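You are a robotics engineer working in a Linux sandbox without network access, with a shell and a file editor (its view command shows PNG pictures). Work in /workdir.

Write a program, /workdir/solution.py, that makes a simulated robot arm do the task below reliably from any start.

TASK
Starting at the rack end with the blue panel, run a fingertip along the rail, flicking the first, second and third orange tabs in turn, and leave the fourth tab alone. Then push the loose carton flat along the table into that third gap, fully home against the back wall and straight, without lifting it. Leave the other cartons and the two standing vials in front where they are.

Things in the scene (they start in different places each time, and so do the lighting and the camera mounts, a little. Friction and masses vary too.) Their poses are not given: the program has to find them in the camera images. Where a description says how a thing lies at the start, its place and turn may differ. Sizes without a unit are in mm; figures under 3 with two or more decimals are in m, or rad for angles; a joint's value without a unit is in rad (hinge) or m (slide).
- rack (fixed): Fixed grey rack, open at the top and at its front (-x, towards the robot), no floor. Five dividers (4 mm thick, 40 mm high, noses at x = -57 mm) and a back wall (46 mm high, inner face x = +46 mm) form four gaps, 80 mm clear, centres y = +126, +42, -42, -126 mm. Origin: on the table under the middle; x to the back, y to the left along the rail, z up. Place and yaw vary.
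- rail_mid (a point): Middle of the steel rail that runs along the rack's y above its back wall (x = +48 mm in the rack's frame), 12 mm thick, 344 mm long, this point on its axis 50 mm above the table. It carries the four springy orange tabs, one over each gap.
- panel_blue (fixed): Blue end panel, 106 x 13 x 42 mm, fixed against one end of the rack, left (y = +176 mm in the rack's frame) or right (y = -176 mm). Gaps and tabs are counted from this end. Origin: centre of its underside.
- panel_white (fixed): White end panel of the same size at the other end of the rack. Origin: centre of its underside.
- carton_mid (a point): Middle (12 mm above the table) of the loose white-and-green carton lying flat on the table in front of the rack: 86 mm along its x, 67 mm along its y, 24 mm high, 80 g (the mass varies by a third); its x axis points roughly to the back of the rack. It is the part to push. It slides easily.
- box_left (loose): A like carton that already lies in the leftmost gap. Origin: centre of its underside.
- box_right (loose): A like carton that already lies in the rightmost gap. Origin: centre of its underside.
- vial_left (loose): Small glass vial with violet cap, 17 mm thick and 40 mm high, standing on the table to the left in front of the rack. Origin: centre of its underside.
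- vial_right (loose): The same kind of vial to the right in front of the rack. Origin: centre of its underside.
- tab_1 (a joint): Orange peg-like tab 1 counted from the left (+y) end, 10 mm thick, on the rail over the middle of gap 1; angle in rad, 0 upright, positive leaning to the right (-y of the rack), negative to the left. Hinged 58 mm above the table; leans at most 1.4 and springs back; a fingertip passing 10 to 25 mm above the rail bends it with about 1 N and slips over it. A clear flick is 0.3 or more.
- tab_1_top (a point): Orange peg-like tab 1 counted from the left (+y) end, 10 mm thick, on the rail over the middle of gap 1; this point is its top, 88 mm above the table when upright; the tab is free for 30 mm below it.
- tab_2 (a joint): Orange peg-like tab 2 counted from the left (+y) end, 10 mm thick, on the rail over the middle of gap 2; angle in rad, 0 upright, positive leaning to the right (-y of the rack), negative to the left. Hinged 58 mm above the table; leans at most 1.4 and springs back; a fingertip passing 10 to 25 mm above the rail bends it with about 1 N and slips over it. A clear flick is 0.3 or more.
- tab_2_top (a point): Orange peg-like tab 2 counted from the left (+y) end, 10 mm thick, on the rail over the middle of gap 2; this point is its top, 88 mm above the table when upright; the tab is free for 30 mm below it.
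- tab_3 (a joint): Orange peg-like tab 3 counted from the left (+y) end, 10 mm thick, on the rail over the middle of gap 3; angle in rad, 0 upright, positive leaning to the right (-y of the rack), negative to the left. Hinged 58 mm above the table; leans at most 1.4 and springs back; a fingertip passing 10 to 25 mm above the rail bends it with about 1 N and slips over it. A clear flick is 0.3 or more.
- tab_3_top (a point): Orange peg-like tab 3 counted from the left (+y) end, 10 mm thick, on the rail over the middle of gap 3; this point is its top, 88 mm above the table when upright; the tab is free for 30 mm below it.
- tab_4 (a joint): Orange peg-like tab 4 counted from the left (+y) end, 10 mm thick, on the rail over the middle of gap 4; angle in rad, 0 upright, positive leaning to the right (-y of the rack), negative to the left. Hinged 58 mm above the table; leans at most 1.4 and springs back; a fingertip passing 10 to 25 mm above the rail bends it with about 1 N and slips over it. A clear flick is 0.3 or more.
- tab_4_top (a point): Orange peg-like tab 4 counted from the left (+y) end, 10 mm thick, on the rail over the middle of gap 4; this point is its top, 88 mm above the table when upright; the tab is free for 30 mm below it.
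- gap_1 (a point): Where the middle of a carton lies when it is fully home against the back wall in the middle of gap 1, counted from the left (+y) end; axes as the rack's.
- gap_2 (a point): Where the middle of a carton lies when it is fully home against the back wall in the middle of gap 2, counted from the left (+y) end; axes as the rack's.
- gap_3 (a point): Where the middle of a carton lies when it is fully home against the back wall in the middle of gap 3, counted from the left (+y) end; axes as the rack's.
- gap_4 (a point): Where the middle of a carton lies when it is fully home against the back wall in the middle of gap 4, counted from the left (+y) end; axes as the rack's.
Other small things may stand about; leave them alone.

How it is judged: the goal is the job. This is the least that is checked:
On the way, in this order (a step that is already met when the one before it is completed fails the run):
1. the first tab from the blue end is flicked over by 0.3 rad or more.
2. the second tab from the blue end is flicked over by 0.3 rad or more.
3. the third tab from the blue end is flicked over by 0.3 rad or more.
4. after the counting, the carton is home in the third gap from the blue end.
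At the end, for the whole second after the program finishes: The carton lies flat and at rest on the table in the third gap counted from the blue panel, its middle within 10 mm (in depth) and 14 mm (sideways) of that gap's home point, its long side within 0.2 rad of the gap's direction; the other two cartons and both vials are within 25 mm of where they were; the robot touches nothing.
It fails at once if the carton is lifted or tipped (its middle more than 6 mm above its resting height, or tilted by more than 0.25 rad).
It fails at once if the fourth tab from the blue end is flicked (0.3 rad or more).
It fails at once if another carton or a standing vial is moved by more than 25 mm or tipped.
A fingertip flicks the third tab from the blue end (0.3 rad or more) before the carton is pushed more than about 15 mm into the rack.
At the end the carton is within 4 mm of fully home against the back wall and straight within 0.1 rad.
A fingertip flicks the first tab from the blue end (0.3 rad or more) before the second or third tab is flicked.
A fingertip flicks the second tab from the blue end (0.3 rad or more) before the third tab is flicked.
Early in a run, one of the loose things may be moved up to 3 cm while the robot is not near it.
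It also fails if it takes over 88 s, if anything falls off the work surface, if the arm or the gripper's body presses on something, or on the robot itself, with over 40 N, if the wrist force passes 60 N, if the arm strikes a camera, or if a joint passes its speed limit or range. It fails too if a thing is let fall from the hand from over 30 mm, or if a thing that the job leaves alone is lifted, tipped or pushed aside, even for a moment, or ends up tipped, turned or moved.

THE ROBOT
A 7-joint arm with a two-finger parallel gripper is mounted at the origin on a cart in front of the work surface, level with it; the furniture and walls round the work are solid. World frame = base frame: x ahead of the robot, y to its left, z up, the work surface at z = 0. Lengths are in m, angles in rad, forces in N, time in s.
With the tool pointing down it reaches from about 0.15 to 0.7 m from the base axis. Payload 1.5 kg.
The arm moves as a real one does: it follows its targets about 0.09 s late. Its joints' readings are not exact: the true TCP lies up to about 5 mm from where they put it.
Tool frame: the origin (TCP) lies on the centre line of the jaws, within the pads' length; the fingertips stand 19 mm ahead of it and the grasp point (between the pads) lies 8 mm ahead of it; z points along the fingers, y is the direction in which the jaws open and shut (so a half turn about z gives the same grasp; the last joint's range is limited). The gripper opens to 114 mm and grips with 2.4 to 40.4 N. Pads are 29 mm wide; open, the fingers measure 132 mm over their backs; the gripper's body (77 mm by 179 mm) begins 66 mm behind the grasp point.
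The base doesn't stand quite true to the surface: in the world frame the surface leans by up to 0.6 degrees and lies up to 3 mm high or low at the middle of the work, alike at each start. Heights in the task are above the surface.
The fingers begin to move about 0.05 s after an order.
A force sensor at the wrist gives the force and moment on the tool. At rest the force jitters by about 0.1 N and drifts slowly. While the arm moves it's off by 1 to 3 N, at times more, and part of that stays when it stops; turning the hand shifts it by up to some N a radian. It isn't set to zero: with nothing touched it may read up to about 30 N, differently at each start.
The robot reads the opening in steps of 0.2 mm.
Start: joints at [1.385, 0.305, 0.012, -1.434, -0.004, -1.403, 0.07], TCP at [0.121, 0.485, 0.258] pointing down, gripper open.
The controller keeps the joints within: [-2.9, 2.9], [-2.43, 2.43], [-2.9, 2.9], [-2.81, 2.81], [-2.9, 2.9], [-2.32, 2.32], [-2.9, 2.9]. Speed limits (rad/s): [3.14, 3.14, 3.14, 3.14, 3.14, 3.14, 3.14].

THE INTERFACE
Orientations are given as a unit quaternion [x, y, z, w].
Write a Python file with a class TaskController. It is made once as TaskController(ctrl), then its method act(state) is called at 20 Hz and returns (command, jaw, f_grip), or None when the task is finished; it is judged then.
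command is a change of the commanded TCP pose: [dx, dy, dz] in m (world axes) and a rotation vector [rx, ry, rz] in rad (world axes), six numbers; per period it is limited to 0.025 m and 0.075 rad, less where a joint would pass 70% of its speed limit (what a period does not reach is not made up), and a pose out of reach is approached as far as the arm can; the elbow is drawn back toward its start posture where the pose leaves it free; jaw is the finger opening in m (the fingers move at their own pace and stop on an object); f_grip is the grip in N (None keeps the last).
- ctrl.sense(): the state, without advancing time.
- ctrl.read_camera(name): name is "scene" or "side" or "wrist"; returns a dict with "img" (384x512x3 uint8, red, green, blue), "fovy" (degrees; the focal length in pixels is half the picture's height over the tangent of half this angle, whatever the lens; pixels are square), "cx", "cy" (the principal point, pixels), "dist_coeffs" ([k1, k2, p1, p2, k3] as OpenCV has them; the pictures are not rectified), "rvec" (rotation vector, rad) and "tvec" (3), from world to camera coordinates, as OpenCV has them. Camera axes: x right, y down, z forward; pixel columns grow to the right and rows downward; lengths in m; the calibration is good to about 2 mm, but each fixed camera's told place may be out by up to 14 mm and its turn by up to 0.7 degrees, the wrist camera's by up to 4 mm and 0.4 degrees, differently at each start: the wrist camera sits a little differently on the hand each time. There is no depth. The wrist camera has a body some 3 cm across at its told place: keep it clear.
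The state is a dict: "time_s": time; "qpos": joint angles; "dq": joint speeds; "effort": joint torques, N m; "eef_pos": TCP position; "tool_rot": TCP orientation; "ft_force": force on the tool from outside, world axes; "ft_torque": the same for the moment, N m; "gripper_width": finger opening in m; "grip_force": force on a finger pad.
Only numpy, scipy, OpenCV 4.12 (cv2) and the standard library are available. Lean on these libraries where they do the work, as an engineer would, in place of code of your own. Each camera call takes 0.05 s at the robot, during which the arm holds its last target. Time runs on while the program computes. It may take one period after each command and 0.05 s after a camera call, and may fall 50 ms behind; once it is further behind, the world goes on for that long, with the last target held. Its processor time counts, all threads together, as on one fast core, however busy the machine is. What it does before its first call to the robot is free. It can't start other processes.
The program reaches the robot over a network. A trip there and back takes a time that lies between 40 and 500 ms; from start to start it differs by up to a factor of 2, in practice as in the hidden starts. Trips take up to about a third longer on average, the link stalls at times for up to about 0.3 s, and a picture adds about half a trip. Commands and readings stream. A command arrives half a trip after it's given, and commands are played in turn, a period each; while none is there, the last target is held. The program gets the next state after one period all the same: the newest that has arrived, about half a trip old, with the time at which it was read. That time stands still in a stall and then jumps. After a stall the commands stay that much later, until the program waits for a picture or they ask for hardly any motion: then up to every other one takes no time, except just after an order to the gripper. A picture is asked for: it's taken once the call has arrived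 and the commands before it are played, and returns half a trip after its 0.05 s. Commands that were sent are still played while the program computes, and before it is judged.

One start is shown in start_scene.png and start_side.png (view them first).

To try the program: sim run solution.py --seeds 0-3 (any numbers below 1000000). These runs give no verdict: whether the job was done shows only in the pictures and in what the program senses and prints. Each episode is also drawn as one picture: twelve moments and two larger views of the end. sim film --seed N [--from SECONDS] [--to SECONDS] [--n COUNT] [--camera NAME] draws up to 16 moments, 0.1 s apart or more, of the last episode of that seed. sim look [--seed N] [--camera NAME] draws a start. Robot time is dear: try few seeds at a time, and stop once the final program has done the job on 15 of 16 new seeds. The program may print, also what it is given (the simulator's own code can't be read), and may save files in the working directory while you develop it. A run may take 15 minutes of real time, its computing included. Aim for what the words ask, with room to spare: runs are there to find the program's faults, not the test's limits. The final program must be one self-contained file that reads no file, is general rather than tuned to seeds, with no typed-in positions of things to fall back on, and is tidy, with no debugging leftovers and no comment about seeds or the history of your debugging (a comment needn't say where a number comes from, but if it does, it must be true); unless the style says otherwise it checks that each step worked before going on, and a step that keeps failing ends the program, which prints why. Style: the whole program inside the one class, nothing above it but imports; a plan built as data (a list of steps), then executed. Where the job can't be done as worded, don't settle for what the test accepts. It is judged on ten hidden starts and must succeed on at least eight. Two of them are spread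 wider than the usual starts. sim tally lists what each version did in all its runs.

View /workdir/start_scene.png

View /workdir/start_side.png

```bash
cd /workdir; ls -la; sim --help; sim run --help; sim look --help; nproc; python3 -V
```

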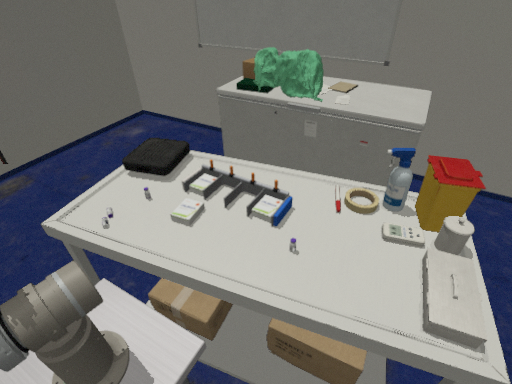

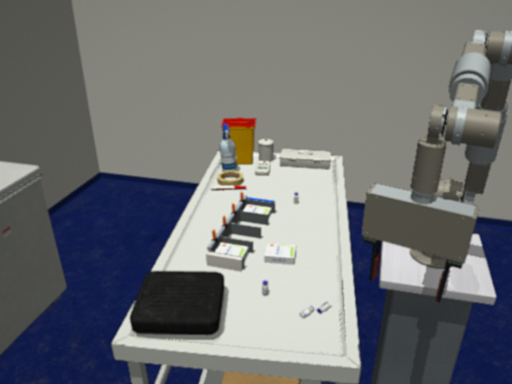

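```text
total 536
drwxr-xr-x  3 agent agent   4096 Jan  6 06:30 .
drwxr-xr-x 23 root  root    4096 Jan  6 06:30 ..
drwxr-xr-x  2 agent agent   4096 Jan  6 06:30 pics
-rw-r--r--  1 agent agent 297641 Jan  1  1970 start_scene.png
-rw-r--r--  1 agent agent 236485 Jan  1  1970 start_side.png
usage: sim [-h] {run,look,film,tally} ...

positional arguments:
  {run,look,film,tally}

options:
  -h, --help            show this help message and exit
usage: sim run [-h] [--seeds SEEDS] [--film] program

positional arguments:
  program

options:
  -h, --help     show this help message and exit
  --seeds SEEDS
  --film
usage: sim look [-h] [--seed SEED] [--camera CAMERA]

options:
  -h, --help       show this help message and exit
  --seed SEED
  --camera CAMERA
4
Python 3.13.15
```

```bash
cd /workdir; for s in 0 1 2 3; do sim look --seed $s --camera scene; done; sim look --seed 0 --camera wrist; ls pics; python3 -c "import matplotlib" ; pip list 2>/dev/null
```

```text
picture: /workdir/pics/look_1.png
picture: /workdir/pics/look_2.png
picture: /workdir/pics/look_3.png
picture: /workdir/pics/look_4.png
picture: /workdir/pics/look_5.png
look_1.png
look_2.png
look_3.png
look_4.png
look_5.png
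Traceback (most recent call last):
  File "<string>", line 1, in <module>
    import matplotlib
ModuleNotFoundError: No module named 'matplotlib'
```

```bash
cd /workdir; python3 -c "
import cv2,numpy as np
ims=[cv2.imread(f'pics/look_{i}.png') for i in range(1,6)]
print([i.shape for i in ims])
cv2.imwrite('m.png',np.vstack([np.hstack(ims[:2]),np.hstack(ims[2:4])]))"
```

View /workdir/m.png

View /workdir/pics/look_5.png

```text
[(384, 512, 3), (384, 512, 3), (384, 512, 3), (384, 512, 3), (384, 512, 3)]
```

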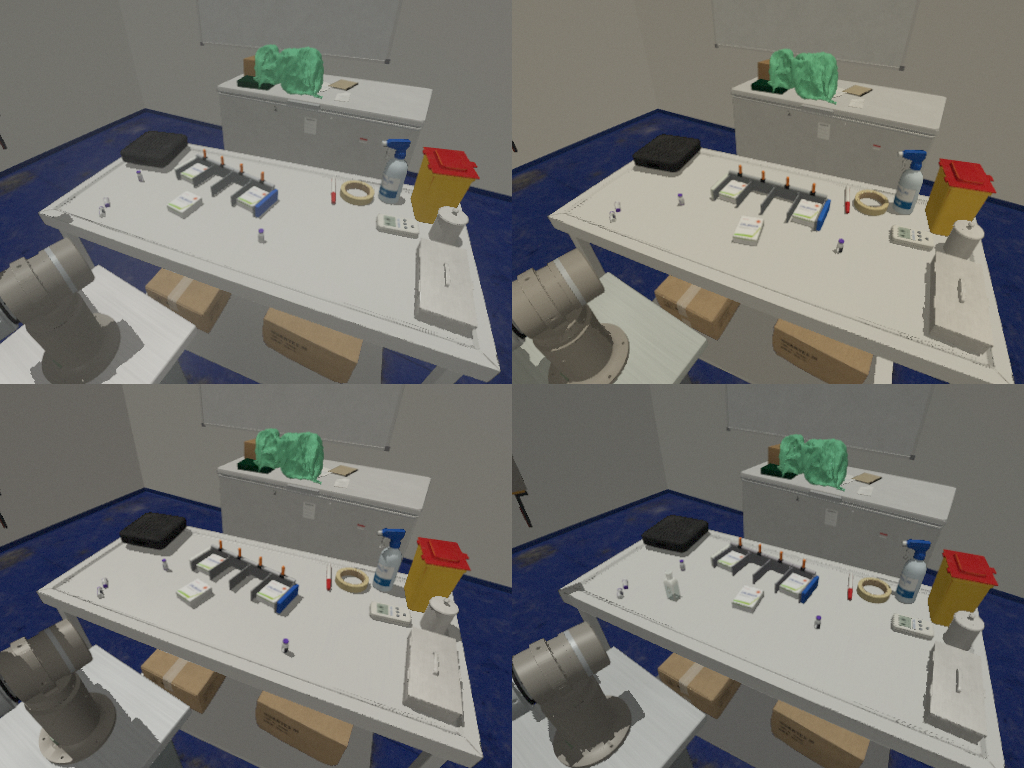

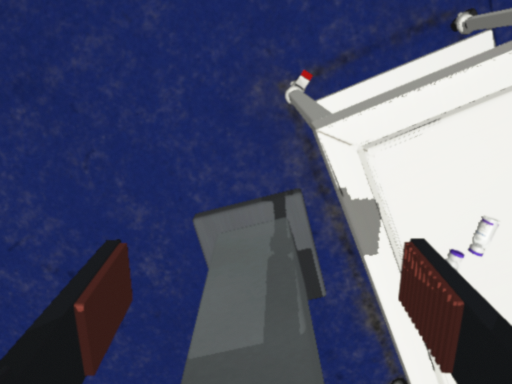

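```bash
cd /workdir; mkdir -p dev data; cat > dev/p0.py <<'E'
import numpy as np, cv2, pickle
from scipy.spatial.transform import Rotation as R
class TaskController:
    def __init__(s,c): s.c=c
    def act(s,st):
        np.set_printoptions(precision=4,suppress=True)
        print(st)
        Rt=R.from_quat(st['tool_rot']).as_matrix(); print(Rt)
        d={}
        for n in ('scene','side','wrist'):
            c=s.c.read_camera(n); d[n]=c
            Rc=R.from_rotvec(np.ravel(c['rvec'])).as_matrix(); p=-Rc.T@np.ravel(c['tvec'])
            print(n,{k:v for k,v in c.items() if k!='img'},p,Rc.T, s.c.sense()['time_s'])
        print(Rt.T@(p-st['eef_pos']),Rt.T@Rc.T)
        pickle.dump(d,open('data/p0.pkl','wb'))
        return None
E
sim run dev/p0.py --seeds 0; for s in 4 5 6 7 8 9 10 11 12; do sim look --seed $s --camera scene; done;  python3 -c "
import cv2,numpy as np
ims=[cv2.imread(f'pics/look_{i}.png')[110:330] for i in range(6,15)]
cv2.imwrite('m.png',np.vstack([np.hstack(ims[:3]),np.hstack(ims[3:6]),np.hstack(ims[6:])]))"
```

View /workdir/m.png

```text
seed 0: ran (1.77 s)
  peaks (forces smoothed over 0.04 s; joint_speed as a share of its limit): {'wrist_N': 0.78, 'joint_speed': 0.02}
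  printed:
    {'time_s': 0.0, 'qpos': array([ 1.3833,  0.3093,  0.0146, -1.4387, -0.0003, -1.4027,  0.0697]), 'dq': array([-0.0113,  0.0021, -0.0022, -0.0015, -0.0241,  0.0039,  0.0046]), 'effort': array([  0.1254, -15.3361,  -0.4764,   8.2987,  -0.3965,  -0.2685,
             0.0261]), 'eef_pos': array([0.119 , 0.4842, 0.2534]), 'tool_rot': array([ 0.7876,  0.6161, -0.0047,  0.0015]), 'ft_force': array([  6.7316,  13.1717, -22.0775]), 'ft_torque': array([ 0.3413, -0.4179, -0.148 ]), 'grip_force': 0.0, 'gripper_width': 0.11427100000000001}
    [[ 0.2408  0.9706 -0.0057]
     [ 0.9705 -0.2408 -0.0081]
     [-0.0093 -0.0036 -1.    ]]
    scene {'fovy': 67.49338398072149, 'cx': 253.8630730354712, 'cy': 188.9454008018114, 'dist_coeffs': array([-0.0305,  0.    ,  0.    ,  0.    ,  0.    ]), 'rvec': array([ 1.9513, -1.143 ,  0.5476]), 'tvec': array([-0.3331,  0.3162,  0.5577])} [-0.053  -0.4318  0.5768] [[ 0.4998 -0.5233  0.6902]
     [-0.8658 -0.2791  0.4153]
     [-0.0247 -0.8051 -0.5926]] 0.125
    side {'fovy': 45.120141054978255, 'cx': 256.0102856162024, 'cy': 199.4050139494413, 'dist_coeffs': array([-0.0618,  0.    ,  0.    ,  0.    ,  0.    ]), 'rvec': array([ 0.308 , -2.5307,  1.5753]), 'tvec': array([0.494 , 0.1479, 1.3358])} [0.1865 1.2192 0.7274] [[-0.9685 -0.0968  0.2293]
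     [-0.2485  0.4293 -0.8683]
     [-0.0144 -0.898  -0.4398]] 0.2833
    wrist {'fovy': 48.11843603938543, 'cx': 256.98403646969035, 'cy': 189.90969476942175, 'dist_coeffs': array([-0.0568,  0.    ,  0.    ,  0.    ,  0.    ]), 'rvec': array([-2.8223,  0.3467,  0.0566]), 'tvec': array([0.0047, 0.4387, 0.5523])} [0.1378 0.5658 0.3979] [[ 0.9702 -0.2308 -0.0744]
     [-0.2425 -0.927  -0.2861]
     [-0.0029  0.2956 -0.9553]] 0.4417
    [ 0.0824 -0.0019 -0.1453] [[-0.0017 -0.958  -0.2867]
     [ 1.     -0.0018  0.0001]
     [-0.0006 -0.2867  0.958 ]]
1 run
picture: /workdir/pics/look_6.png
picture: /workdir/pics/look_7.png
picture: /workdir/pics/look_8.png
picture: /workdir/pics/look_9.png
picture: /workdir/pics/look_10.png
picture: /workdir/pics/look_11.png
picture: /workdir/pics/look_12.png
picture: /workdir/pics/look_13.png
picture: /workdir/pics/look_14.png
```

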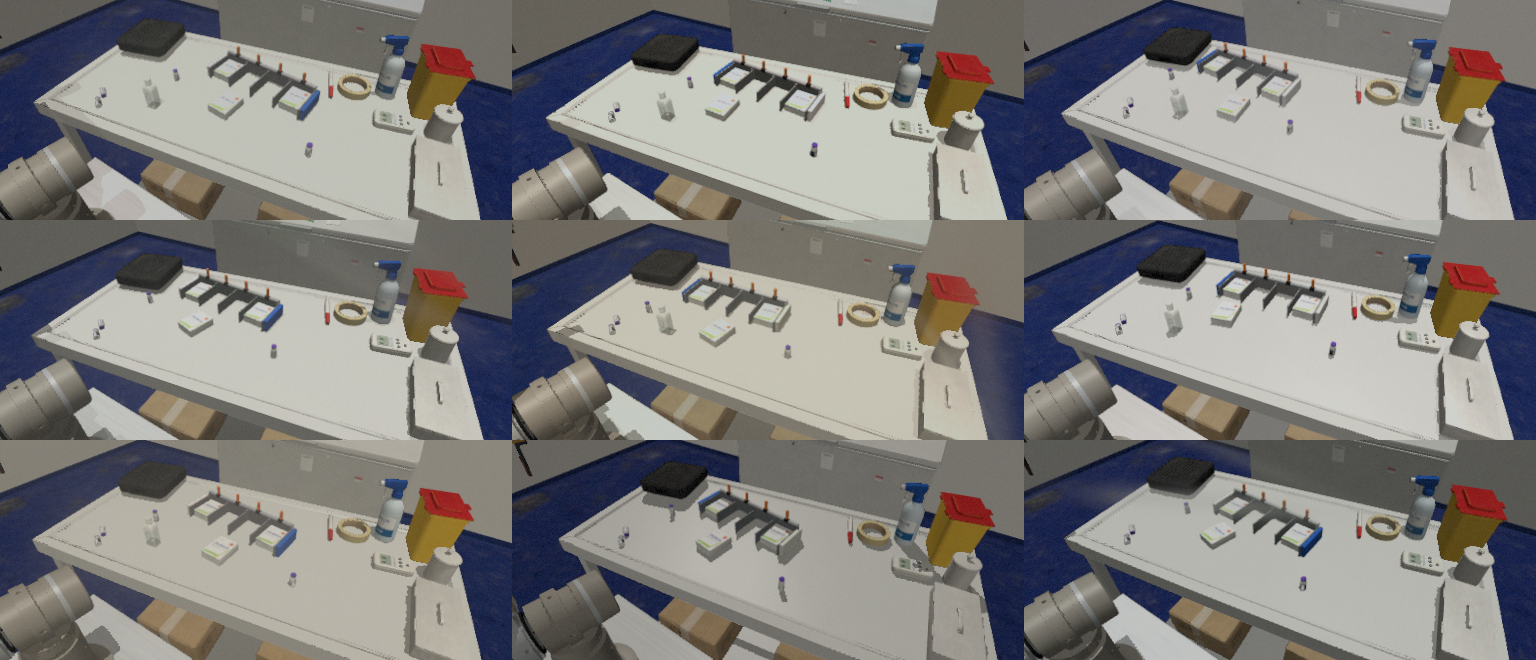

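```bash
cd /workdir; cat > dev/u.py <<'E'
import numpy as np, cv2, pickle
from scipy.spatial.transform import Rotation as R
np.set_printoptions(precision=4,suppress=True,linewidth=150)
def K(c):
    f=192/np.tan(np.radians(c['fovy'])/2); return np.array([[f,0,c['cx']],[0,f,c['cy']],[0,0,1]])
def back(c,uv,z):
    n=cv2.undistortPoints(np.array(uv,float).reshape(-1,1,2),K(c),c['dist_coeffs']).reshape(-1,2)
    Rc=R.from_rotvec(c['rvec']).as_matrix(); p=-Rc.T@c['tvec']
    d=np.c_[n,np.ones(len(n))]@Rc
    return p+d*((z-p[2])/d[:,2])[:,None]
E
python3 -c "
from dev.u import *
d=pickle.load(open('data/p0.pkl','rb'));c=d['scene']
print(back(c,[[204,153],[222,161],[241,168],[262,177]],.075))
print(back(c,[[184,202]],.024),back(c,[[139,175],[261,235]],.02),back(c,[[152,215]],0))
print(back(c,[[42,214],[497,375],[185,145]],0))
cv2.imwrite('m.png',cv2.resize(c['img'][130:260,120:320,::-1],None,fx=6,fy=6,interpolation=cv2.INTER_CUBIC))
"
```

View /workdir/m.png

```text
[[ 0.6356  0.1866  0.075 ]
 [ 0.6197  0.0965  0.075 ]
 [ 0.612   0.015   0.075 ]
 [ 0.5979 -0.0711  0.075 ]]
[[0.4302 0.1124 0.024 ]] [[ 0.4747  0.3641  0.02  ]
 [ 0.424  -0.1628  0.02  ]] [[0.3549 0.181  0.    ]]
[[ 0.1872  0.4976  0.    ]
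 [ 0.3351 -0.698   0.    ]
 [ 0.7568  0.3976  0.    ]]
```

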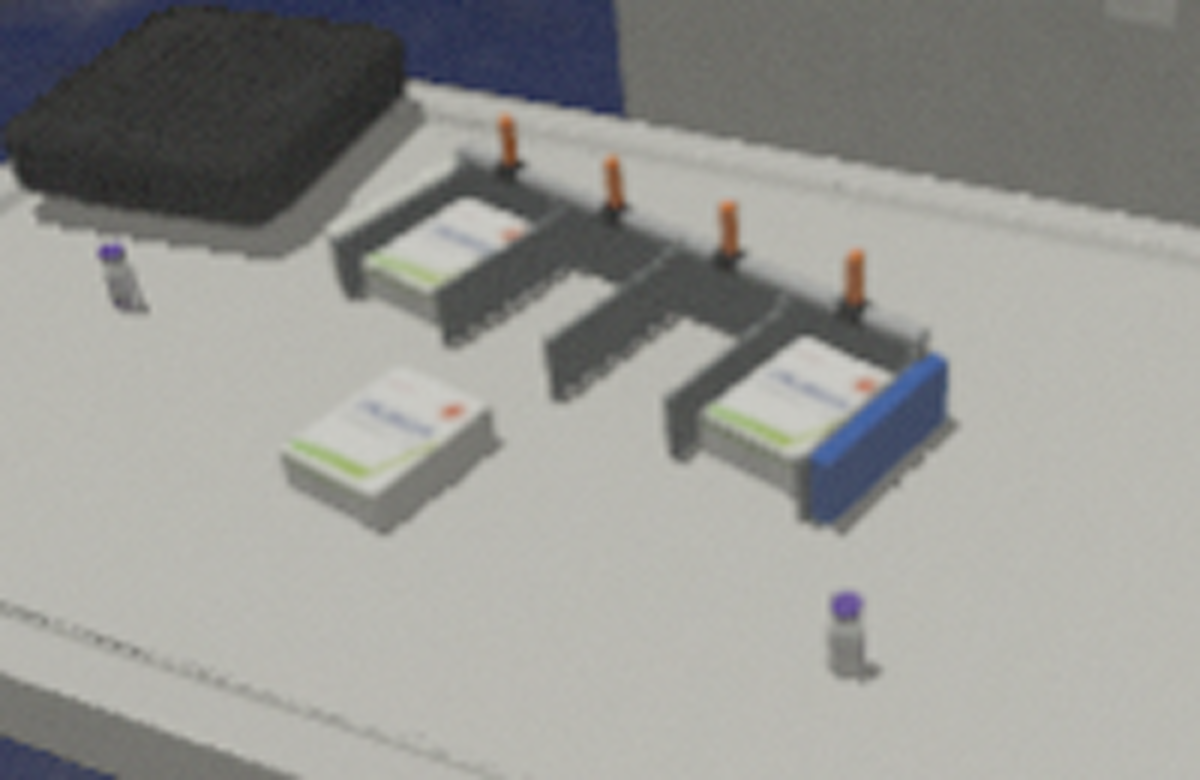

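```bash
cd /workdir; cat > dev/p1.py <<'E'
import numpy as np, cv2, pickle, itertools, time
from scipy.spatial.transform import Rotation as R
def K(c):
    f=192/np.tan(np.radians(c['fovy'])/2); return np.array([[f,0,c['cx']],[0,f,c['cy']],[0,0,1]])
def back(c,uv,z):
    n=cv2.undistortPoints(np.array(uv,float).reshape(-1,1,2),K(c),c['dist_coeffs']).reshape(-1,2)
    Rc=R.from_rotvec(c['rvec']).as_matrix(); p=-Rc.T@c['tvec']
    d=np.c_[n,np.ones(len(n))]@Rc
    return p+d*((z-p[2])/d[:,2])[:,None]
def down(y): return R.from_euler('z',y)*R.from_euler('x',np.pi)
class TaskController:
    def __init__(s,c): s.c=c; s.g=s.run(); s.jaw=.114; s.log=[]
    def act(s,st):
        s.st=st
        try: return next(s.g),s.jaw,10
        except StopIteration: return None
    def move(s,p,yaw,v=.3):
        d=np.array(p)-s.p; r=(down(yaw)*s.r.inv()).as_rotvec()
        n=int(max(np.linalg.norm(d)/v,np.linalg.norm(r)/1.2)*1.5*20)+6
        t=np.linspace(0,1,n+1); f=np.diff(3*t*t-2*t**3)
        for k in f: yield np.r_[d*k,r*k]
        s.p=np.array(p); s.r=down(yaw)
    def shot(s,n='wrist'):
        for i in range(6): yield np.zeros(6)
        t=s.c.sense()['time_s']
        c=s.c.read_camera(n); st=s.c.sense(); c['st']=st; c['name']=n; s.log.append(c)
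        print(n,round(t,2),round(st['time_s'],2),st['eef_pos']-s.p,(R.from_quat(st['tool_rot'])*s.r.inv()).as_rotvec(),st['qpos'],st['ft_force'],st['gripper_width'])
    def run(s):
        np.set_printoptions(precision=4,suppress=True,linewidth=250)
        s.p=s.st['eef_pos'].copy(); s.r=R.from_quat(s.st['tool_rot'])
        yield from s.shot('side')
        yield from s.shot('scene'); c=s.log[-1]
        h=cv2.cvtColor(c['img'],cv2.COLOR_RGB2HSV)
        m=cv2.inRange(h,(4,130,70),(18,255,255))
        n,l,stt,cen=cv2.connectedComponentsWithStats(m)
        P=back(c,cen[1:][(stt[1:,4]>=4)&(stt[1:,4]<100)],.074)[:,:2]
        best=(9,)
        for a,b in itertools.permutations(P,2):
            if a[1]>b[1] and abs(np.linalg.norm(a-b)-.252)<.025:
                e=sum(np.linalg.norm(P-(a+(b-a)*k/3),axis=1).min() for k in (1,2))
                if e<best[0]: best=(e,a,b)
        e,a,b=best; ey=(a-b)/np.linalg.norm(a-b); ex=np.array([ey[1],-ey[0]]); o=(a+b)/2-.048*ex; yaw=np.arctan2(ex[1],ex[0])
        print(e,o,yaw); c['rack']=np.r_[o,yaw]
        W=lambda x,y,z:np.r_[o+x*ex+y*ey,z]
        for (x,y,z,dy,j) in [(-.04,0,.30,0,.114),(-.04,0,.20,0,.114),(-.13,0,.20,0,.114),(-.16,0,.12,0,.114),(-.16,0,.12,0,.04),(-.08,0,.12,0,0)]:
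            s.jaw=j
            yield from s.move(W(x,y,z),yaw+dy)
            yield from s.shot()
        pickle.dump(s.log,open(f'data/p1_{int(time.time()*1000)}.pkl','wb'))
E
for s in 0 5 8 9; do sim run dev/p1.py --seeds $s; mv data/p1_1*.pkl data/a_$s.pkl; done
python3 -c "
from dev.u import *
for s in (0,5,8,9):
  d=pickle.load(open(f'data/a_{s}.pkl','rb'));ims=[c['img'][...,::-1] for c in d[2:]]
  cv2.imwrite(f'm{s}.png',np.vstack([np.hstack(ims[:3]),np.hstack(ims[3:6])]))"
```

View /workdir/m0.png

View /workdir/m5.png

View /workdir/m8.png

View /workdir/m9.png

```text
seed 0: ran (11.37 s)
  peaks (forces smoothed over 0.04 s; joint_speed as a share of its limit): {'wrist_N': 1.38, 'joint_speed': 0.18}
  printed:
    side 0.27 0.43 [ 0.0003 -0.0002 -0.0002] [-0.0005 -0.     -0.0012] [ 1.3826  0.3095  0.0146 -1.4388 -0.0004 -1.4028  0.0702] [  6.8526  12.7892 -22.6493] 0.114042
    scene 0.73 0.9 [ 0.0004 -0.0001 -0.0001] [-0.0003 -0.0001 -0.0012] [ 1.3826  0.3095  0.0146 -1.4388 -0.0004 -1.4027  0.0702] [  6.8769  13.0627 -22.5063] 0.114042
    0.004614884451429602 [0.5728 0.0642] -0.11066159826833256
    wrist 4.4 4.57 [0.0029 0.0018 0.0028] [-0.0055 -0.0067  0.0004] [ 0.3426  0.4327 -0.2394 -1.1561  0.0933 -1.5578  0.2342] [  8.4636  11.3211 -22.6436] 0.114042
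    wrist 5.62 5.78 [0.0018 0.001  0.0046] [-0.0044 -0.0093 -0.0006] [ 0.3031  0.4451 -0.1621 -1.3951  0.0662 -1.2985  0.2506] [  8.4341  11.156  -22.3698] 0.114042
    wrist 6.78 6.93 [0.0017 0.0006 0.0037] [-0.005  -0.0074 -0.0014] [ 0.3695  0.2511 -0.1423 -1.6647  0.0305 -1.2223  0.3333] [  8.3694  11.5547 -22.3592] 0.114042
    wrist 7.93 8.1 [0.0017 0.0018 0.0046] [-0.0037 -0.0096  0.0007] [ 0.3825  0.2684 -0.121  -1.8782  0.0311 -0.9887  0.3589] [  8.545   11.4509 -22.2866] 0.114042
    wrist 8.7 8.87 [0.0016 0.0009 0.0035] [-0.0051 -0.0074 -0.0006] [ 0.3722  0.2691 -0.1106 -1.8801  0.0269 -0.9883  0.3622] [  8.3395  11.3056 -22.4611] 0.046487
    wrist 9.87 10.03 [0.0017 0.0011 0.004 ] [-0.0044 -0.0092  0.0003] [ 0.2702  0.4151 -0.0696 -1.6641  0.0252 -1.0553  0.3047] [  8.3446  11.2394 -22.5378] 0.000458
seed 0 drawn, picture: /workdir/pics/film_2_0.png
1 run
seed 5: ran (12.07 s)
  peaks (forces smoothed over 0.04 s; joint_speed as a share of its limit): {'wrist_N': 1.32, 'joint_speed': 0.19}
  printed:
    side 0.26 0.45 [ 0.0003 -0.0001 -0.0002] [-0.0004  0.0002 -0.0012] [ 1.3827  0.3095  0.0146 -1.4388 -0.0002 -1.4027  0.0702] [  3.0704 -15.618   -3.5278] 0.114042
    scene 0.75 0.93 [ 0.0004 -0.0001 -0.0001] [-0.0004 -0.0001 -0.0012] [ 1.3826  0.3095  0.0146 -1.4388 -0.0004 -1.4027  0.0702] [  3.3025 -15.687   -3.4763] 0.114042
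    0.005214704597704869 [ 0.6109 -0.0243] -0.04638646286499346
    wrist 4.93 5.12 [0.0032 0.0015 0.0028] [-0.0046 -0.0075  0.0004] [ 0.1363  0.511  -0.2067 -1.0339  0.0963 -1.598   0.0047] [  4.4825 -15.76    -3.3172] 0.114042
    wrist 6.17 6.37 [0.0017 0.001  0.0047] [-0.0039 -0.0098 -0.0006] [ 0.1051  0.5154 -0.1337 -1.2829  0.0637 -1.3377  0.0215] [  4.1968 -15.8742  -3.5179] 0.114042
    wrist 7.37 7.56 [0.0016 0.0011 0.0037] [-0.0042 -0.0074 -0.0005] [ 0.1345  0.315  -0.1287 -1.5792  0.0374 -1.2426  0.0471] [  4.278  -15.9535  -3.422 ] 0.114042
    wrist 8.56 8.74 [0.0019 0.0016 0.0047] [-0.0035 -0.0101  0.0003] [ 0.1312  0.3255 -0.1116 -1.7982  0.0376 -1.0101  0.0518] [  4.4345 -16.0012  -3.3934] 0.114042
    wrist 9.34 9.53 [0.0016 0.001  0.0033] [-0.0042 -0.0072 -0.0006] [ 0.1202  0.3261 -0.0991 -1.8005  0.0323 -1.0096  0.0563] [  4.1577 -16.0199  -3.2091] 0.045571
    wrist 10.53 10.72 [0.0017 0.001  0.0043] [-0.0039 -0.01   -0.0005] [ 0.0591  0.4752 -0.0444 -1.5664  0.0182 -1.0904  0.0583] [  4.1629 -15.8751  -3.437 ] 0.000458
seed 5 drawn, picture: /workdir/pics/film_3_5.png
1 run
seed 8: ran (11.94 s)
  peaks (forces smoothed over 0.04 s; joint_speed as a share of its limit): {'wrist_N': 1.41, 'joint_speed': 0.18}
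  printed:
    side 0.25 0.47 [ 0.0003 -0.0001 -0.0001] [-0.0002  0.0002 -0.0011] [ 1.3827  0.3095  0.0146 -1.4388 -0.0002 -1.4026  0.0702] [-0.2004  1.1444 10.6427] 0.114042
    scene 0.77 0.98 [ 0.0003 -0.0001 -0.0001] [-0.0002  0.     -0.0012] [ 1.3827  0.3095  0.0146 -1.4388 -0.0003 -1.4026  0.0702] [-0.0511  0.7906 10.497 ] 0.114042
    0.005390563962336061 [0.5811 0.0545] 0.09451396575418948
    wrist 4.58 4.81 [0.0029 0.0017 0.0029] [-0.0035 -0.0076  0.0004] [ 0.2926  0.4433 -0.2211 -1.1376  0.09   -1.563  -0.0026] [-0.5421  2.4381 10.5038] 0.114042
    wrist 5.86 6.08 [0.0017 0.001  0.0047] [-0.0025 -0.0101 -0.0006] [ 0.2563  0.4553 -0.1486 -1.3775  0.0637 -1.3039  0.0126] [-0.6002  2.1249 10.5441] 0.114042
    wrist 7.12 7.34 [0.0016 0.0012 0.0038] [-0.0031 -0.0084 -0.    ] [ 0.2847  0.2563 -0.1401 -1.6574  0.0331 -1.2226  0.0436] [-0.4156  2.2372 10.3234] 0.114042
    wrist 8.34 8.56 [0.0018 0.0016 0.0046] [-0.002  -0.0104  0.0003] [ 0.28    0.2718 -0.1238 -1.8739  0.0354 -0.9883  0.0467] [-0.6861  2.3398 10.6601] 0.114042
    wrist 9.16 9.38 [0.0016 0.0009 0.0034] [-0.0031 -0.0078 -0.0006] [ 0.2696  0.2724 -0.1125 -1.8759  0.031  -0.9879  0.0505] [-0.4679  2.2946 10.6758] 0.044655
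    wrist 10.38 10.59 [0.0017 0.001  0.0042] [-0.0025 -0.0104 -0.0003] [ 0.2078  0.4223 -0.0607 -1.6513  0.0239 -1.059   0.0467] [-0.5173  2.2409 10.6286] 0.000458
seed 8 drawn, picture: /workdir/pics/film_4_8.png
1 run
seed 9: ran (12.24 s)
  peaks (forces smoothed over 0.04 s; joint_speed as a share of its limit): {'wrist_N': 1.23, 'joint_speed': 0.19}
  printed:
    side 0.25 0.47 [ 0.0003 -0.0001 -0.0001] [-0.0002  0.0002 -0.0012] [ 1.3827  0.3095  0.0146 -1.4388 -0.0002 -1.4026  0.0702] [ -7.0891  -4.8405 -10.3032] 0.114042
    scene 0.77 0.98 [ 0.0003 -0.0001 -0.0001] [-0.0002  0.     -0.0012] [ 1.3827  0.3095  0.0146 -1.4388 -0.0003 -1.4026  0.0702] [ -6.7316  -4.7577 -10.4071] 0.114042
    0.005670344121248518 [0.6269 0.0051] 0.0629138727542879
    wrist 4.93 5.15 [0.003  0.0015 0.0024] [-0.0035 -0.0071  0.0003] [ 0.1547  0.5461 -0.1745 -0.975   0.0868 -1.62   -0.0531] [ -7.4816  -5.2972 -10.4005] 0.114042
    wrist 6.2 6.41 [0.0018 0.0009 0.0049] [-0.0028 -0.0105 -0.0006] [ 0.1294  0.5469 -0.11   -1.2289  0.0552 -1.3584 -0.038 ] [ -7.4202  -5.2545 -10.6072] 0.114042
    wrist 7.46 7.67 [0.0016 0.0013 0.0037] [-0.0033 -0.0079 -0.    ] [ 0.1466  0.3459 -0.1094 -1.5347  0.0351 -1.2552 -0.0299] [ -7.4264  -5.3749 -10.4064] 0.114042
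    wrist 8.67 8.88 [0.0019 0.0014 0.0047] [-0.0025 -0.0105  0.0004] [ 0.1406  0.3547 -0.0966 -1.7547  0.0357 -1.0237 -0.0316] [ -7.189   -5.1379 -10.4534] 0.114042
    wrist 9.47 9.68 [0.0016 0.001  0.0033] [-0.0032 -0.0077 -0.0006] [ 0.1309  0.3554 -0.085  -1.7569  0.0304 -1.0232 -0.0267] [ -7.4811  -5.2985 -10.3607] 0.045571
    wrist 10.68 10.89 [0.0017 0.001  0.0043] [-0.0029 -0.0104 -0.0006] [ 0.0843  0.5048 -0.0291 -1.5173  0.0118 -1.1096 -0.0086] [ -7.4883  -5.2871 -10.3173] 0.000458
seed 9 drawn, picture: /workdir/pics/film_5_9.png
1 run
```

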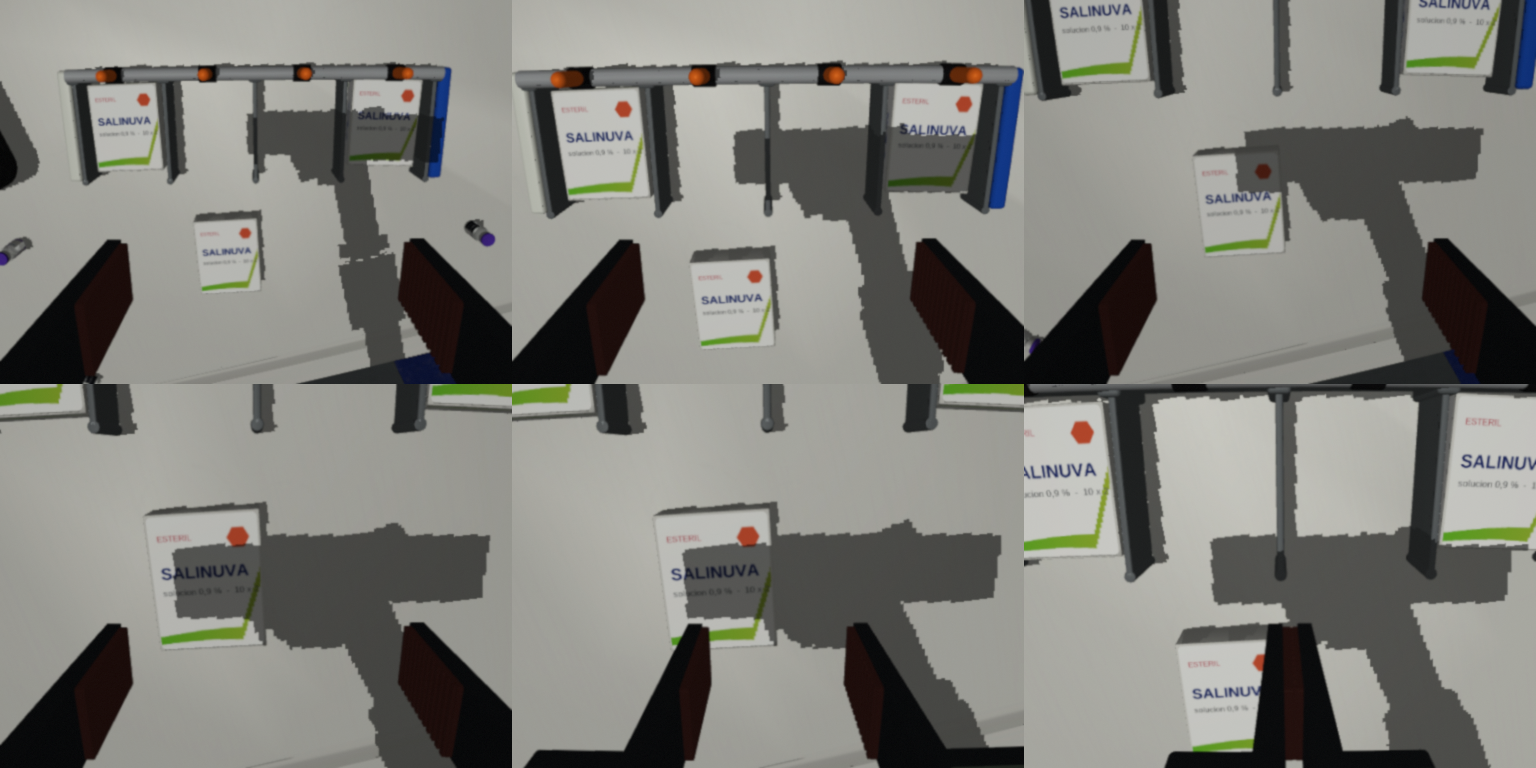

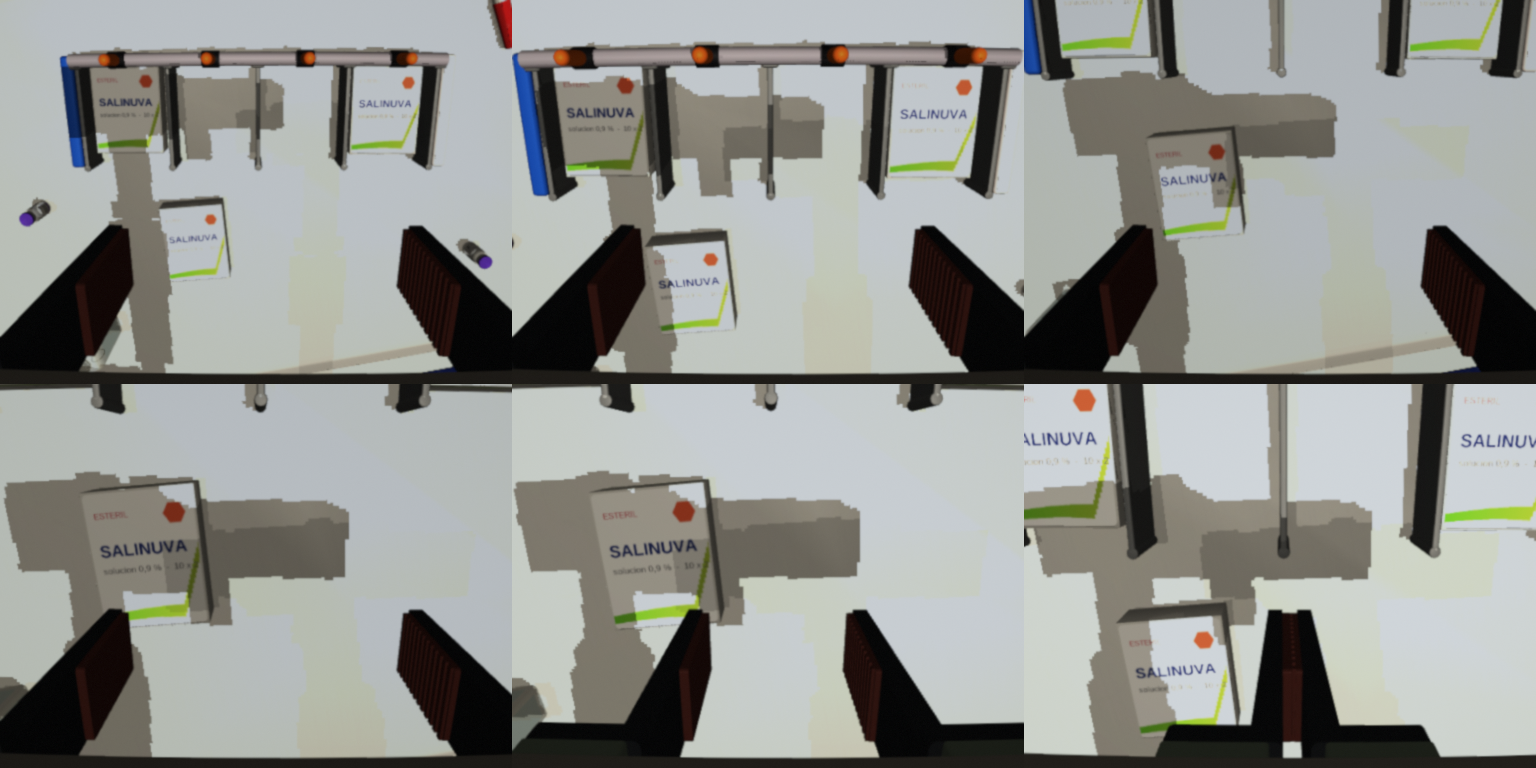

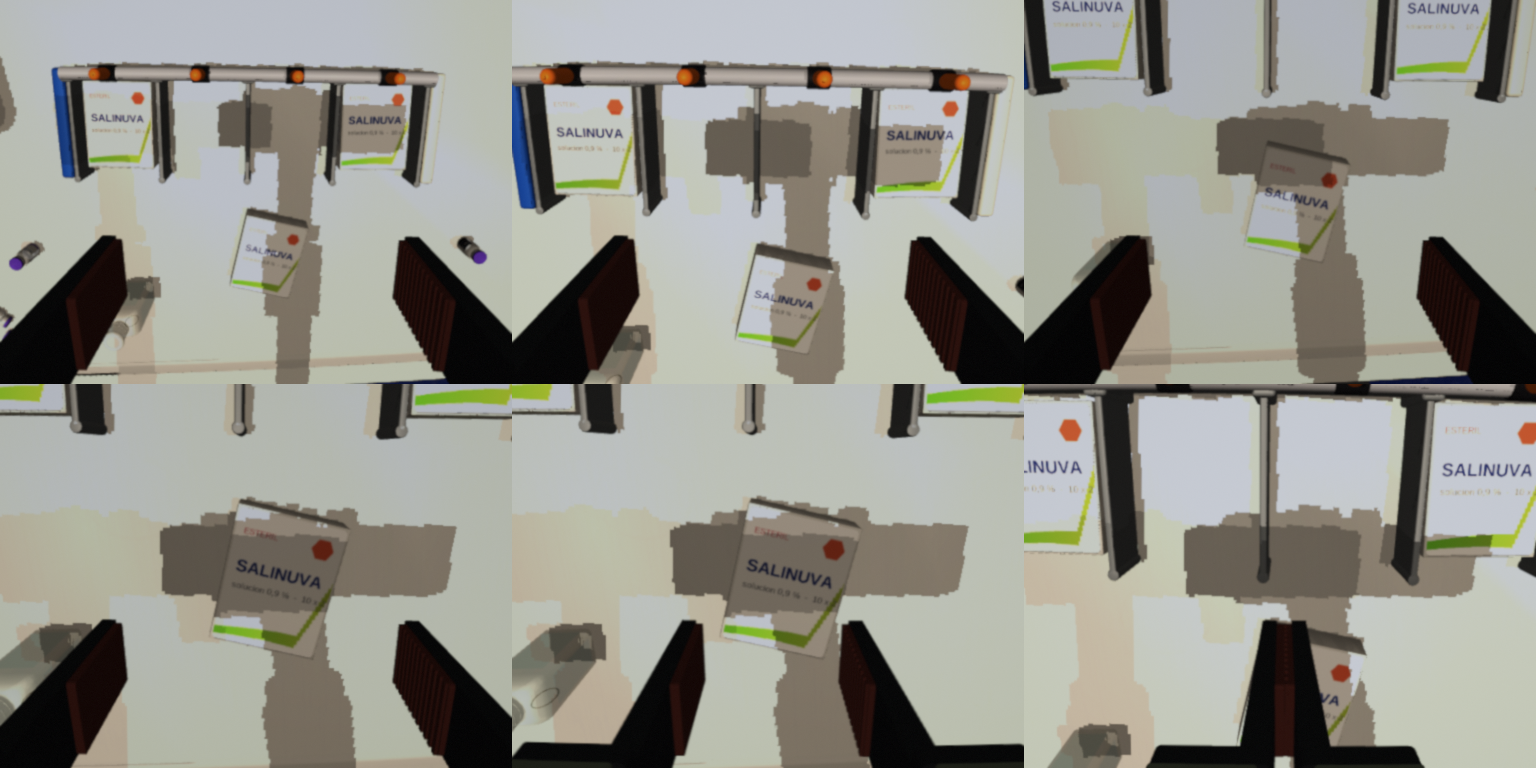

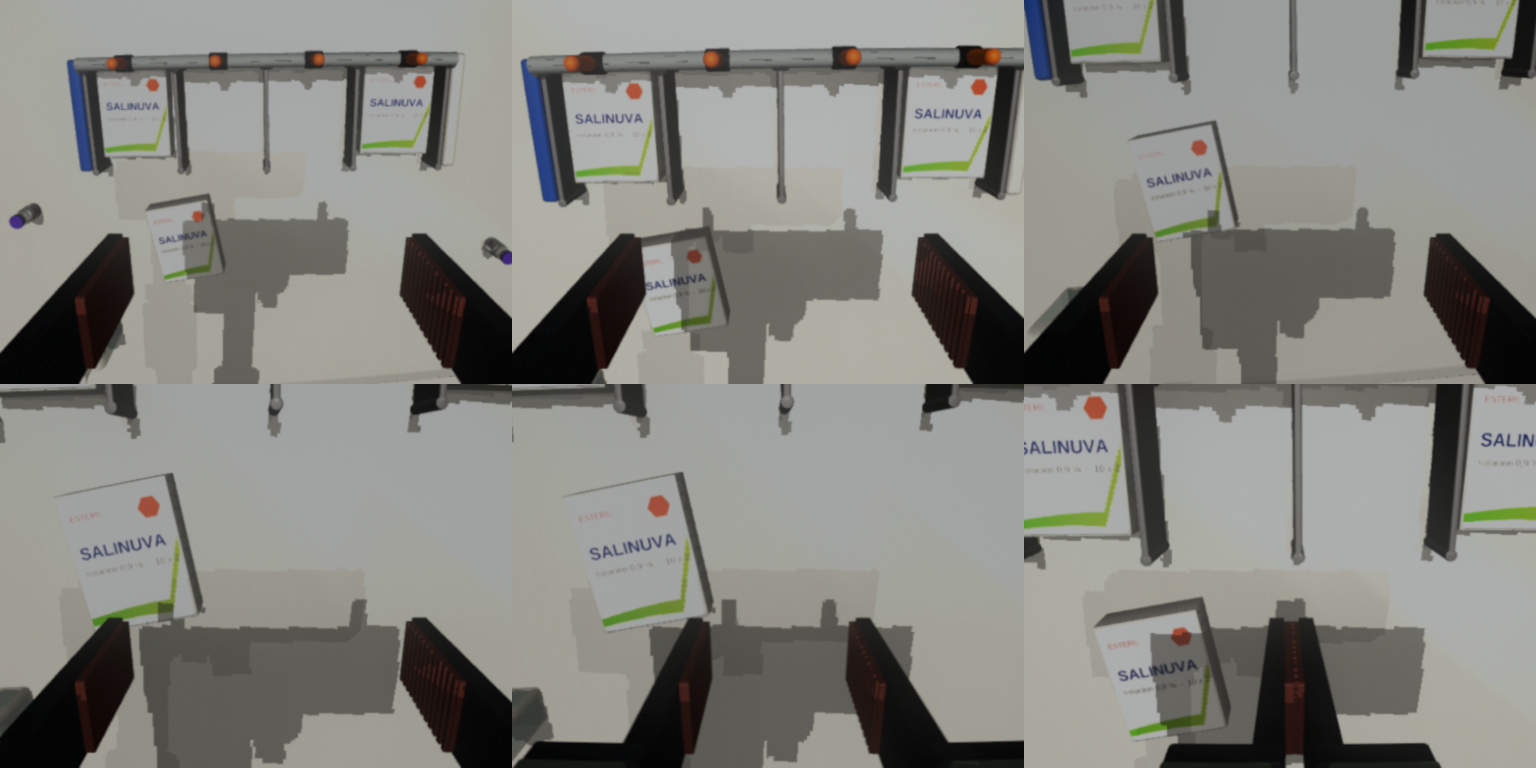

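```bash
cd /workdir; python3 -c "
from dev.u import *
D={s:pickle.load(open(f'data/a_{s}.pkl','rb')) for s in (0,5,8,9)}
g=lambda im:(255*(im/255.)**.55).astype(np.uint8)[...,::-1]
z=lambda im,k:cv2.resize(im,None,fx=k,fy=k,interpolation=cv2.INTER_CUBIC)
cv2.imwrite('m.png',np.vstack([z(g(D[9][3]['img'][30:230]),3),z(g(D[5][6]['img'][200:]),3)]))
cv2.imwrite('m2.png',np.hstack([z(D[8][1]['img'][150:250,110:260,::-1],5),z(D[8][0]['img'][200:300,190:340,::-1],5)]))
for s in D:
  for c in D[s][2:]:
    Rt=R.from_quat(c['st']['tool_rot']).as_matrix();Rc=R.from_rotvec(c['rvec']).as_matrix(); p=-Rc.T@c['tvec']
    print(s,Rt.T@(p-c['st']['eef_pos']),R.from_matrix(Rt.T@Rc.T).as_rotvec(),c['fovy'],c['cx'],c['cy'])
"
```

View /workdir/m.png

View /workdir/m2.png

```text
0 [ 0.0821 -0.0021 -0.1454] [-0.2287 -0.2277  1.5596] 48.11843603938543 256.98403646969035 189.90969476942175
0 [ 0.0823 -0.0023 -0.1462] [-0.2275 -0.2269  1.5594] 48.11843603938543 256.98403646969035 189.90969476942175
0 [ 0.0825 -0.0018 -0.1454] [-0.2297 -0.2268  1.5599] 48.11843603938543 256.98403646969035 189.90969476942175
0 [ 0.0824 -0.0021 -0.146 ] [-0.2277 -0.227   1.5598] 48.11843603938543 256.98403646969035 189.90969476942175
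0 [ 0.0824 -0.0023 -0.1457] [-0.2282 -0.2272  1.5594] 48.11843603938543 256.98403646969035 189.90969476942175
0 [ 0.0824 -0.0022 -0.1456] [-0.228  -0.2272  1.5595] 48.11843603938543 256.98403646969035 189.90969476942175
5 [ 0.0821 -0.0023 -0.1452] [-0.2293 -0.2283  1.5594] 48.11843603938543 256.98403646969035 189.90969476942175
5 [ 0.0823 -0.0023 -0.1463] [-0.2275 -0.2266  1.5594] 48.11843603938543 256.98403646969035 189.90969476942175
5 [ 0.0824 -0.0019 -0.1452] [-0.2296 -0.2279  1.56  ] 48.11843603938543 256.98403646969035 189.90969476942175
5 [ 0.0823 -0.0024 -0.146 ] [-0.2276 -0.227   1.5594] 48.11843603938543 256.98403646969035 189.90969476942175
5 [ 0.0824 -0.0023 -0.1457] [-0.2282 -0.2271  1.5594] 48.11843603938543 256.98403646969035 189.90969476942175
5 [ 0.0823 -0.0023 -0.1456] [-0.2281 -0.2271  1.5594] 48.11843603938543 256.98403646969035 189.90969476942175
8 [ 0.0821 -0.0022 -0.1454] [-0.2286 -0.2277  1.5594] 48.11843603938543 256.98403646969035 189.90969476942175
8 [ 0.0823 -0.0023 -0.1462] [-0.2276 -0.2267  1.5594] 48.11843603938543 256.98403646969035 189.90969476942175
8 [ 0.0824 -0.0022 -0.1452] [-0.2292 -0.2279  1.5597] 48.11843603938543 256.98403646969035 189.90969476942175
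8 [ 0.0823 -0.0023 -0.146 ] [-0.2276 -0.2268  1.5593] 48.11843603938543 256.98403646969035 189.90969476942175
8 [ 0.0824 -0.0023 -0.1457] [-0.2282 -0.2272  1.5594] 48.11843603938543 256.98403646969035 189.90969476942175
8 [ 0.0823 -0.0023 -0.1456] [-0.2281 -0.227   1.5593] 48.11843603938543 256.98403646969035 189.90969476942175
9 [ 0.0819 -0.0023 -0.146 ] [-0.228  -0.2273  1.5594] 48.11843603938543 256.98403646969035 189.90969476942175
9 [ 0.0823 -0.0023 -0.1463] [-0.2277 -0.2265  1.5594] 48.11843603938543 256.98403646969035 189.90969476942175
9 [ 0.0824 -0.0021 -0.1451] [-0.2293 -0.2281  1.5597] 48.11843603938543 256.98403646969035 189.90969476942175
9 [ 0.0823 -0.0024 -0.1461] [-0.2276 -0.2269  1.559 ] 48.11843603938543 256.98403646969035 189.90969476942175
9 [ 0.0824 -0.0023 -0.1457] [-0.2282 -0.2271  1.5594] 48.11843603938543 256.98403646969035 189.90969476942175
9 [ 0.0823 -0.0023 -0.1456] [-0.2281 -0.227   1.5594] 48.11843603938543 256.98403646969035 189.90969476942175
```

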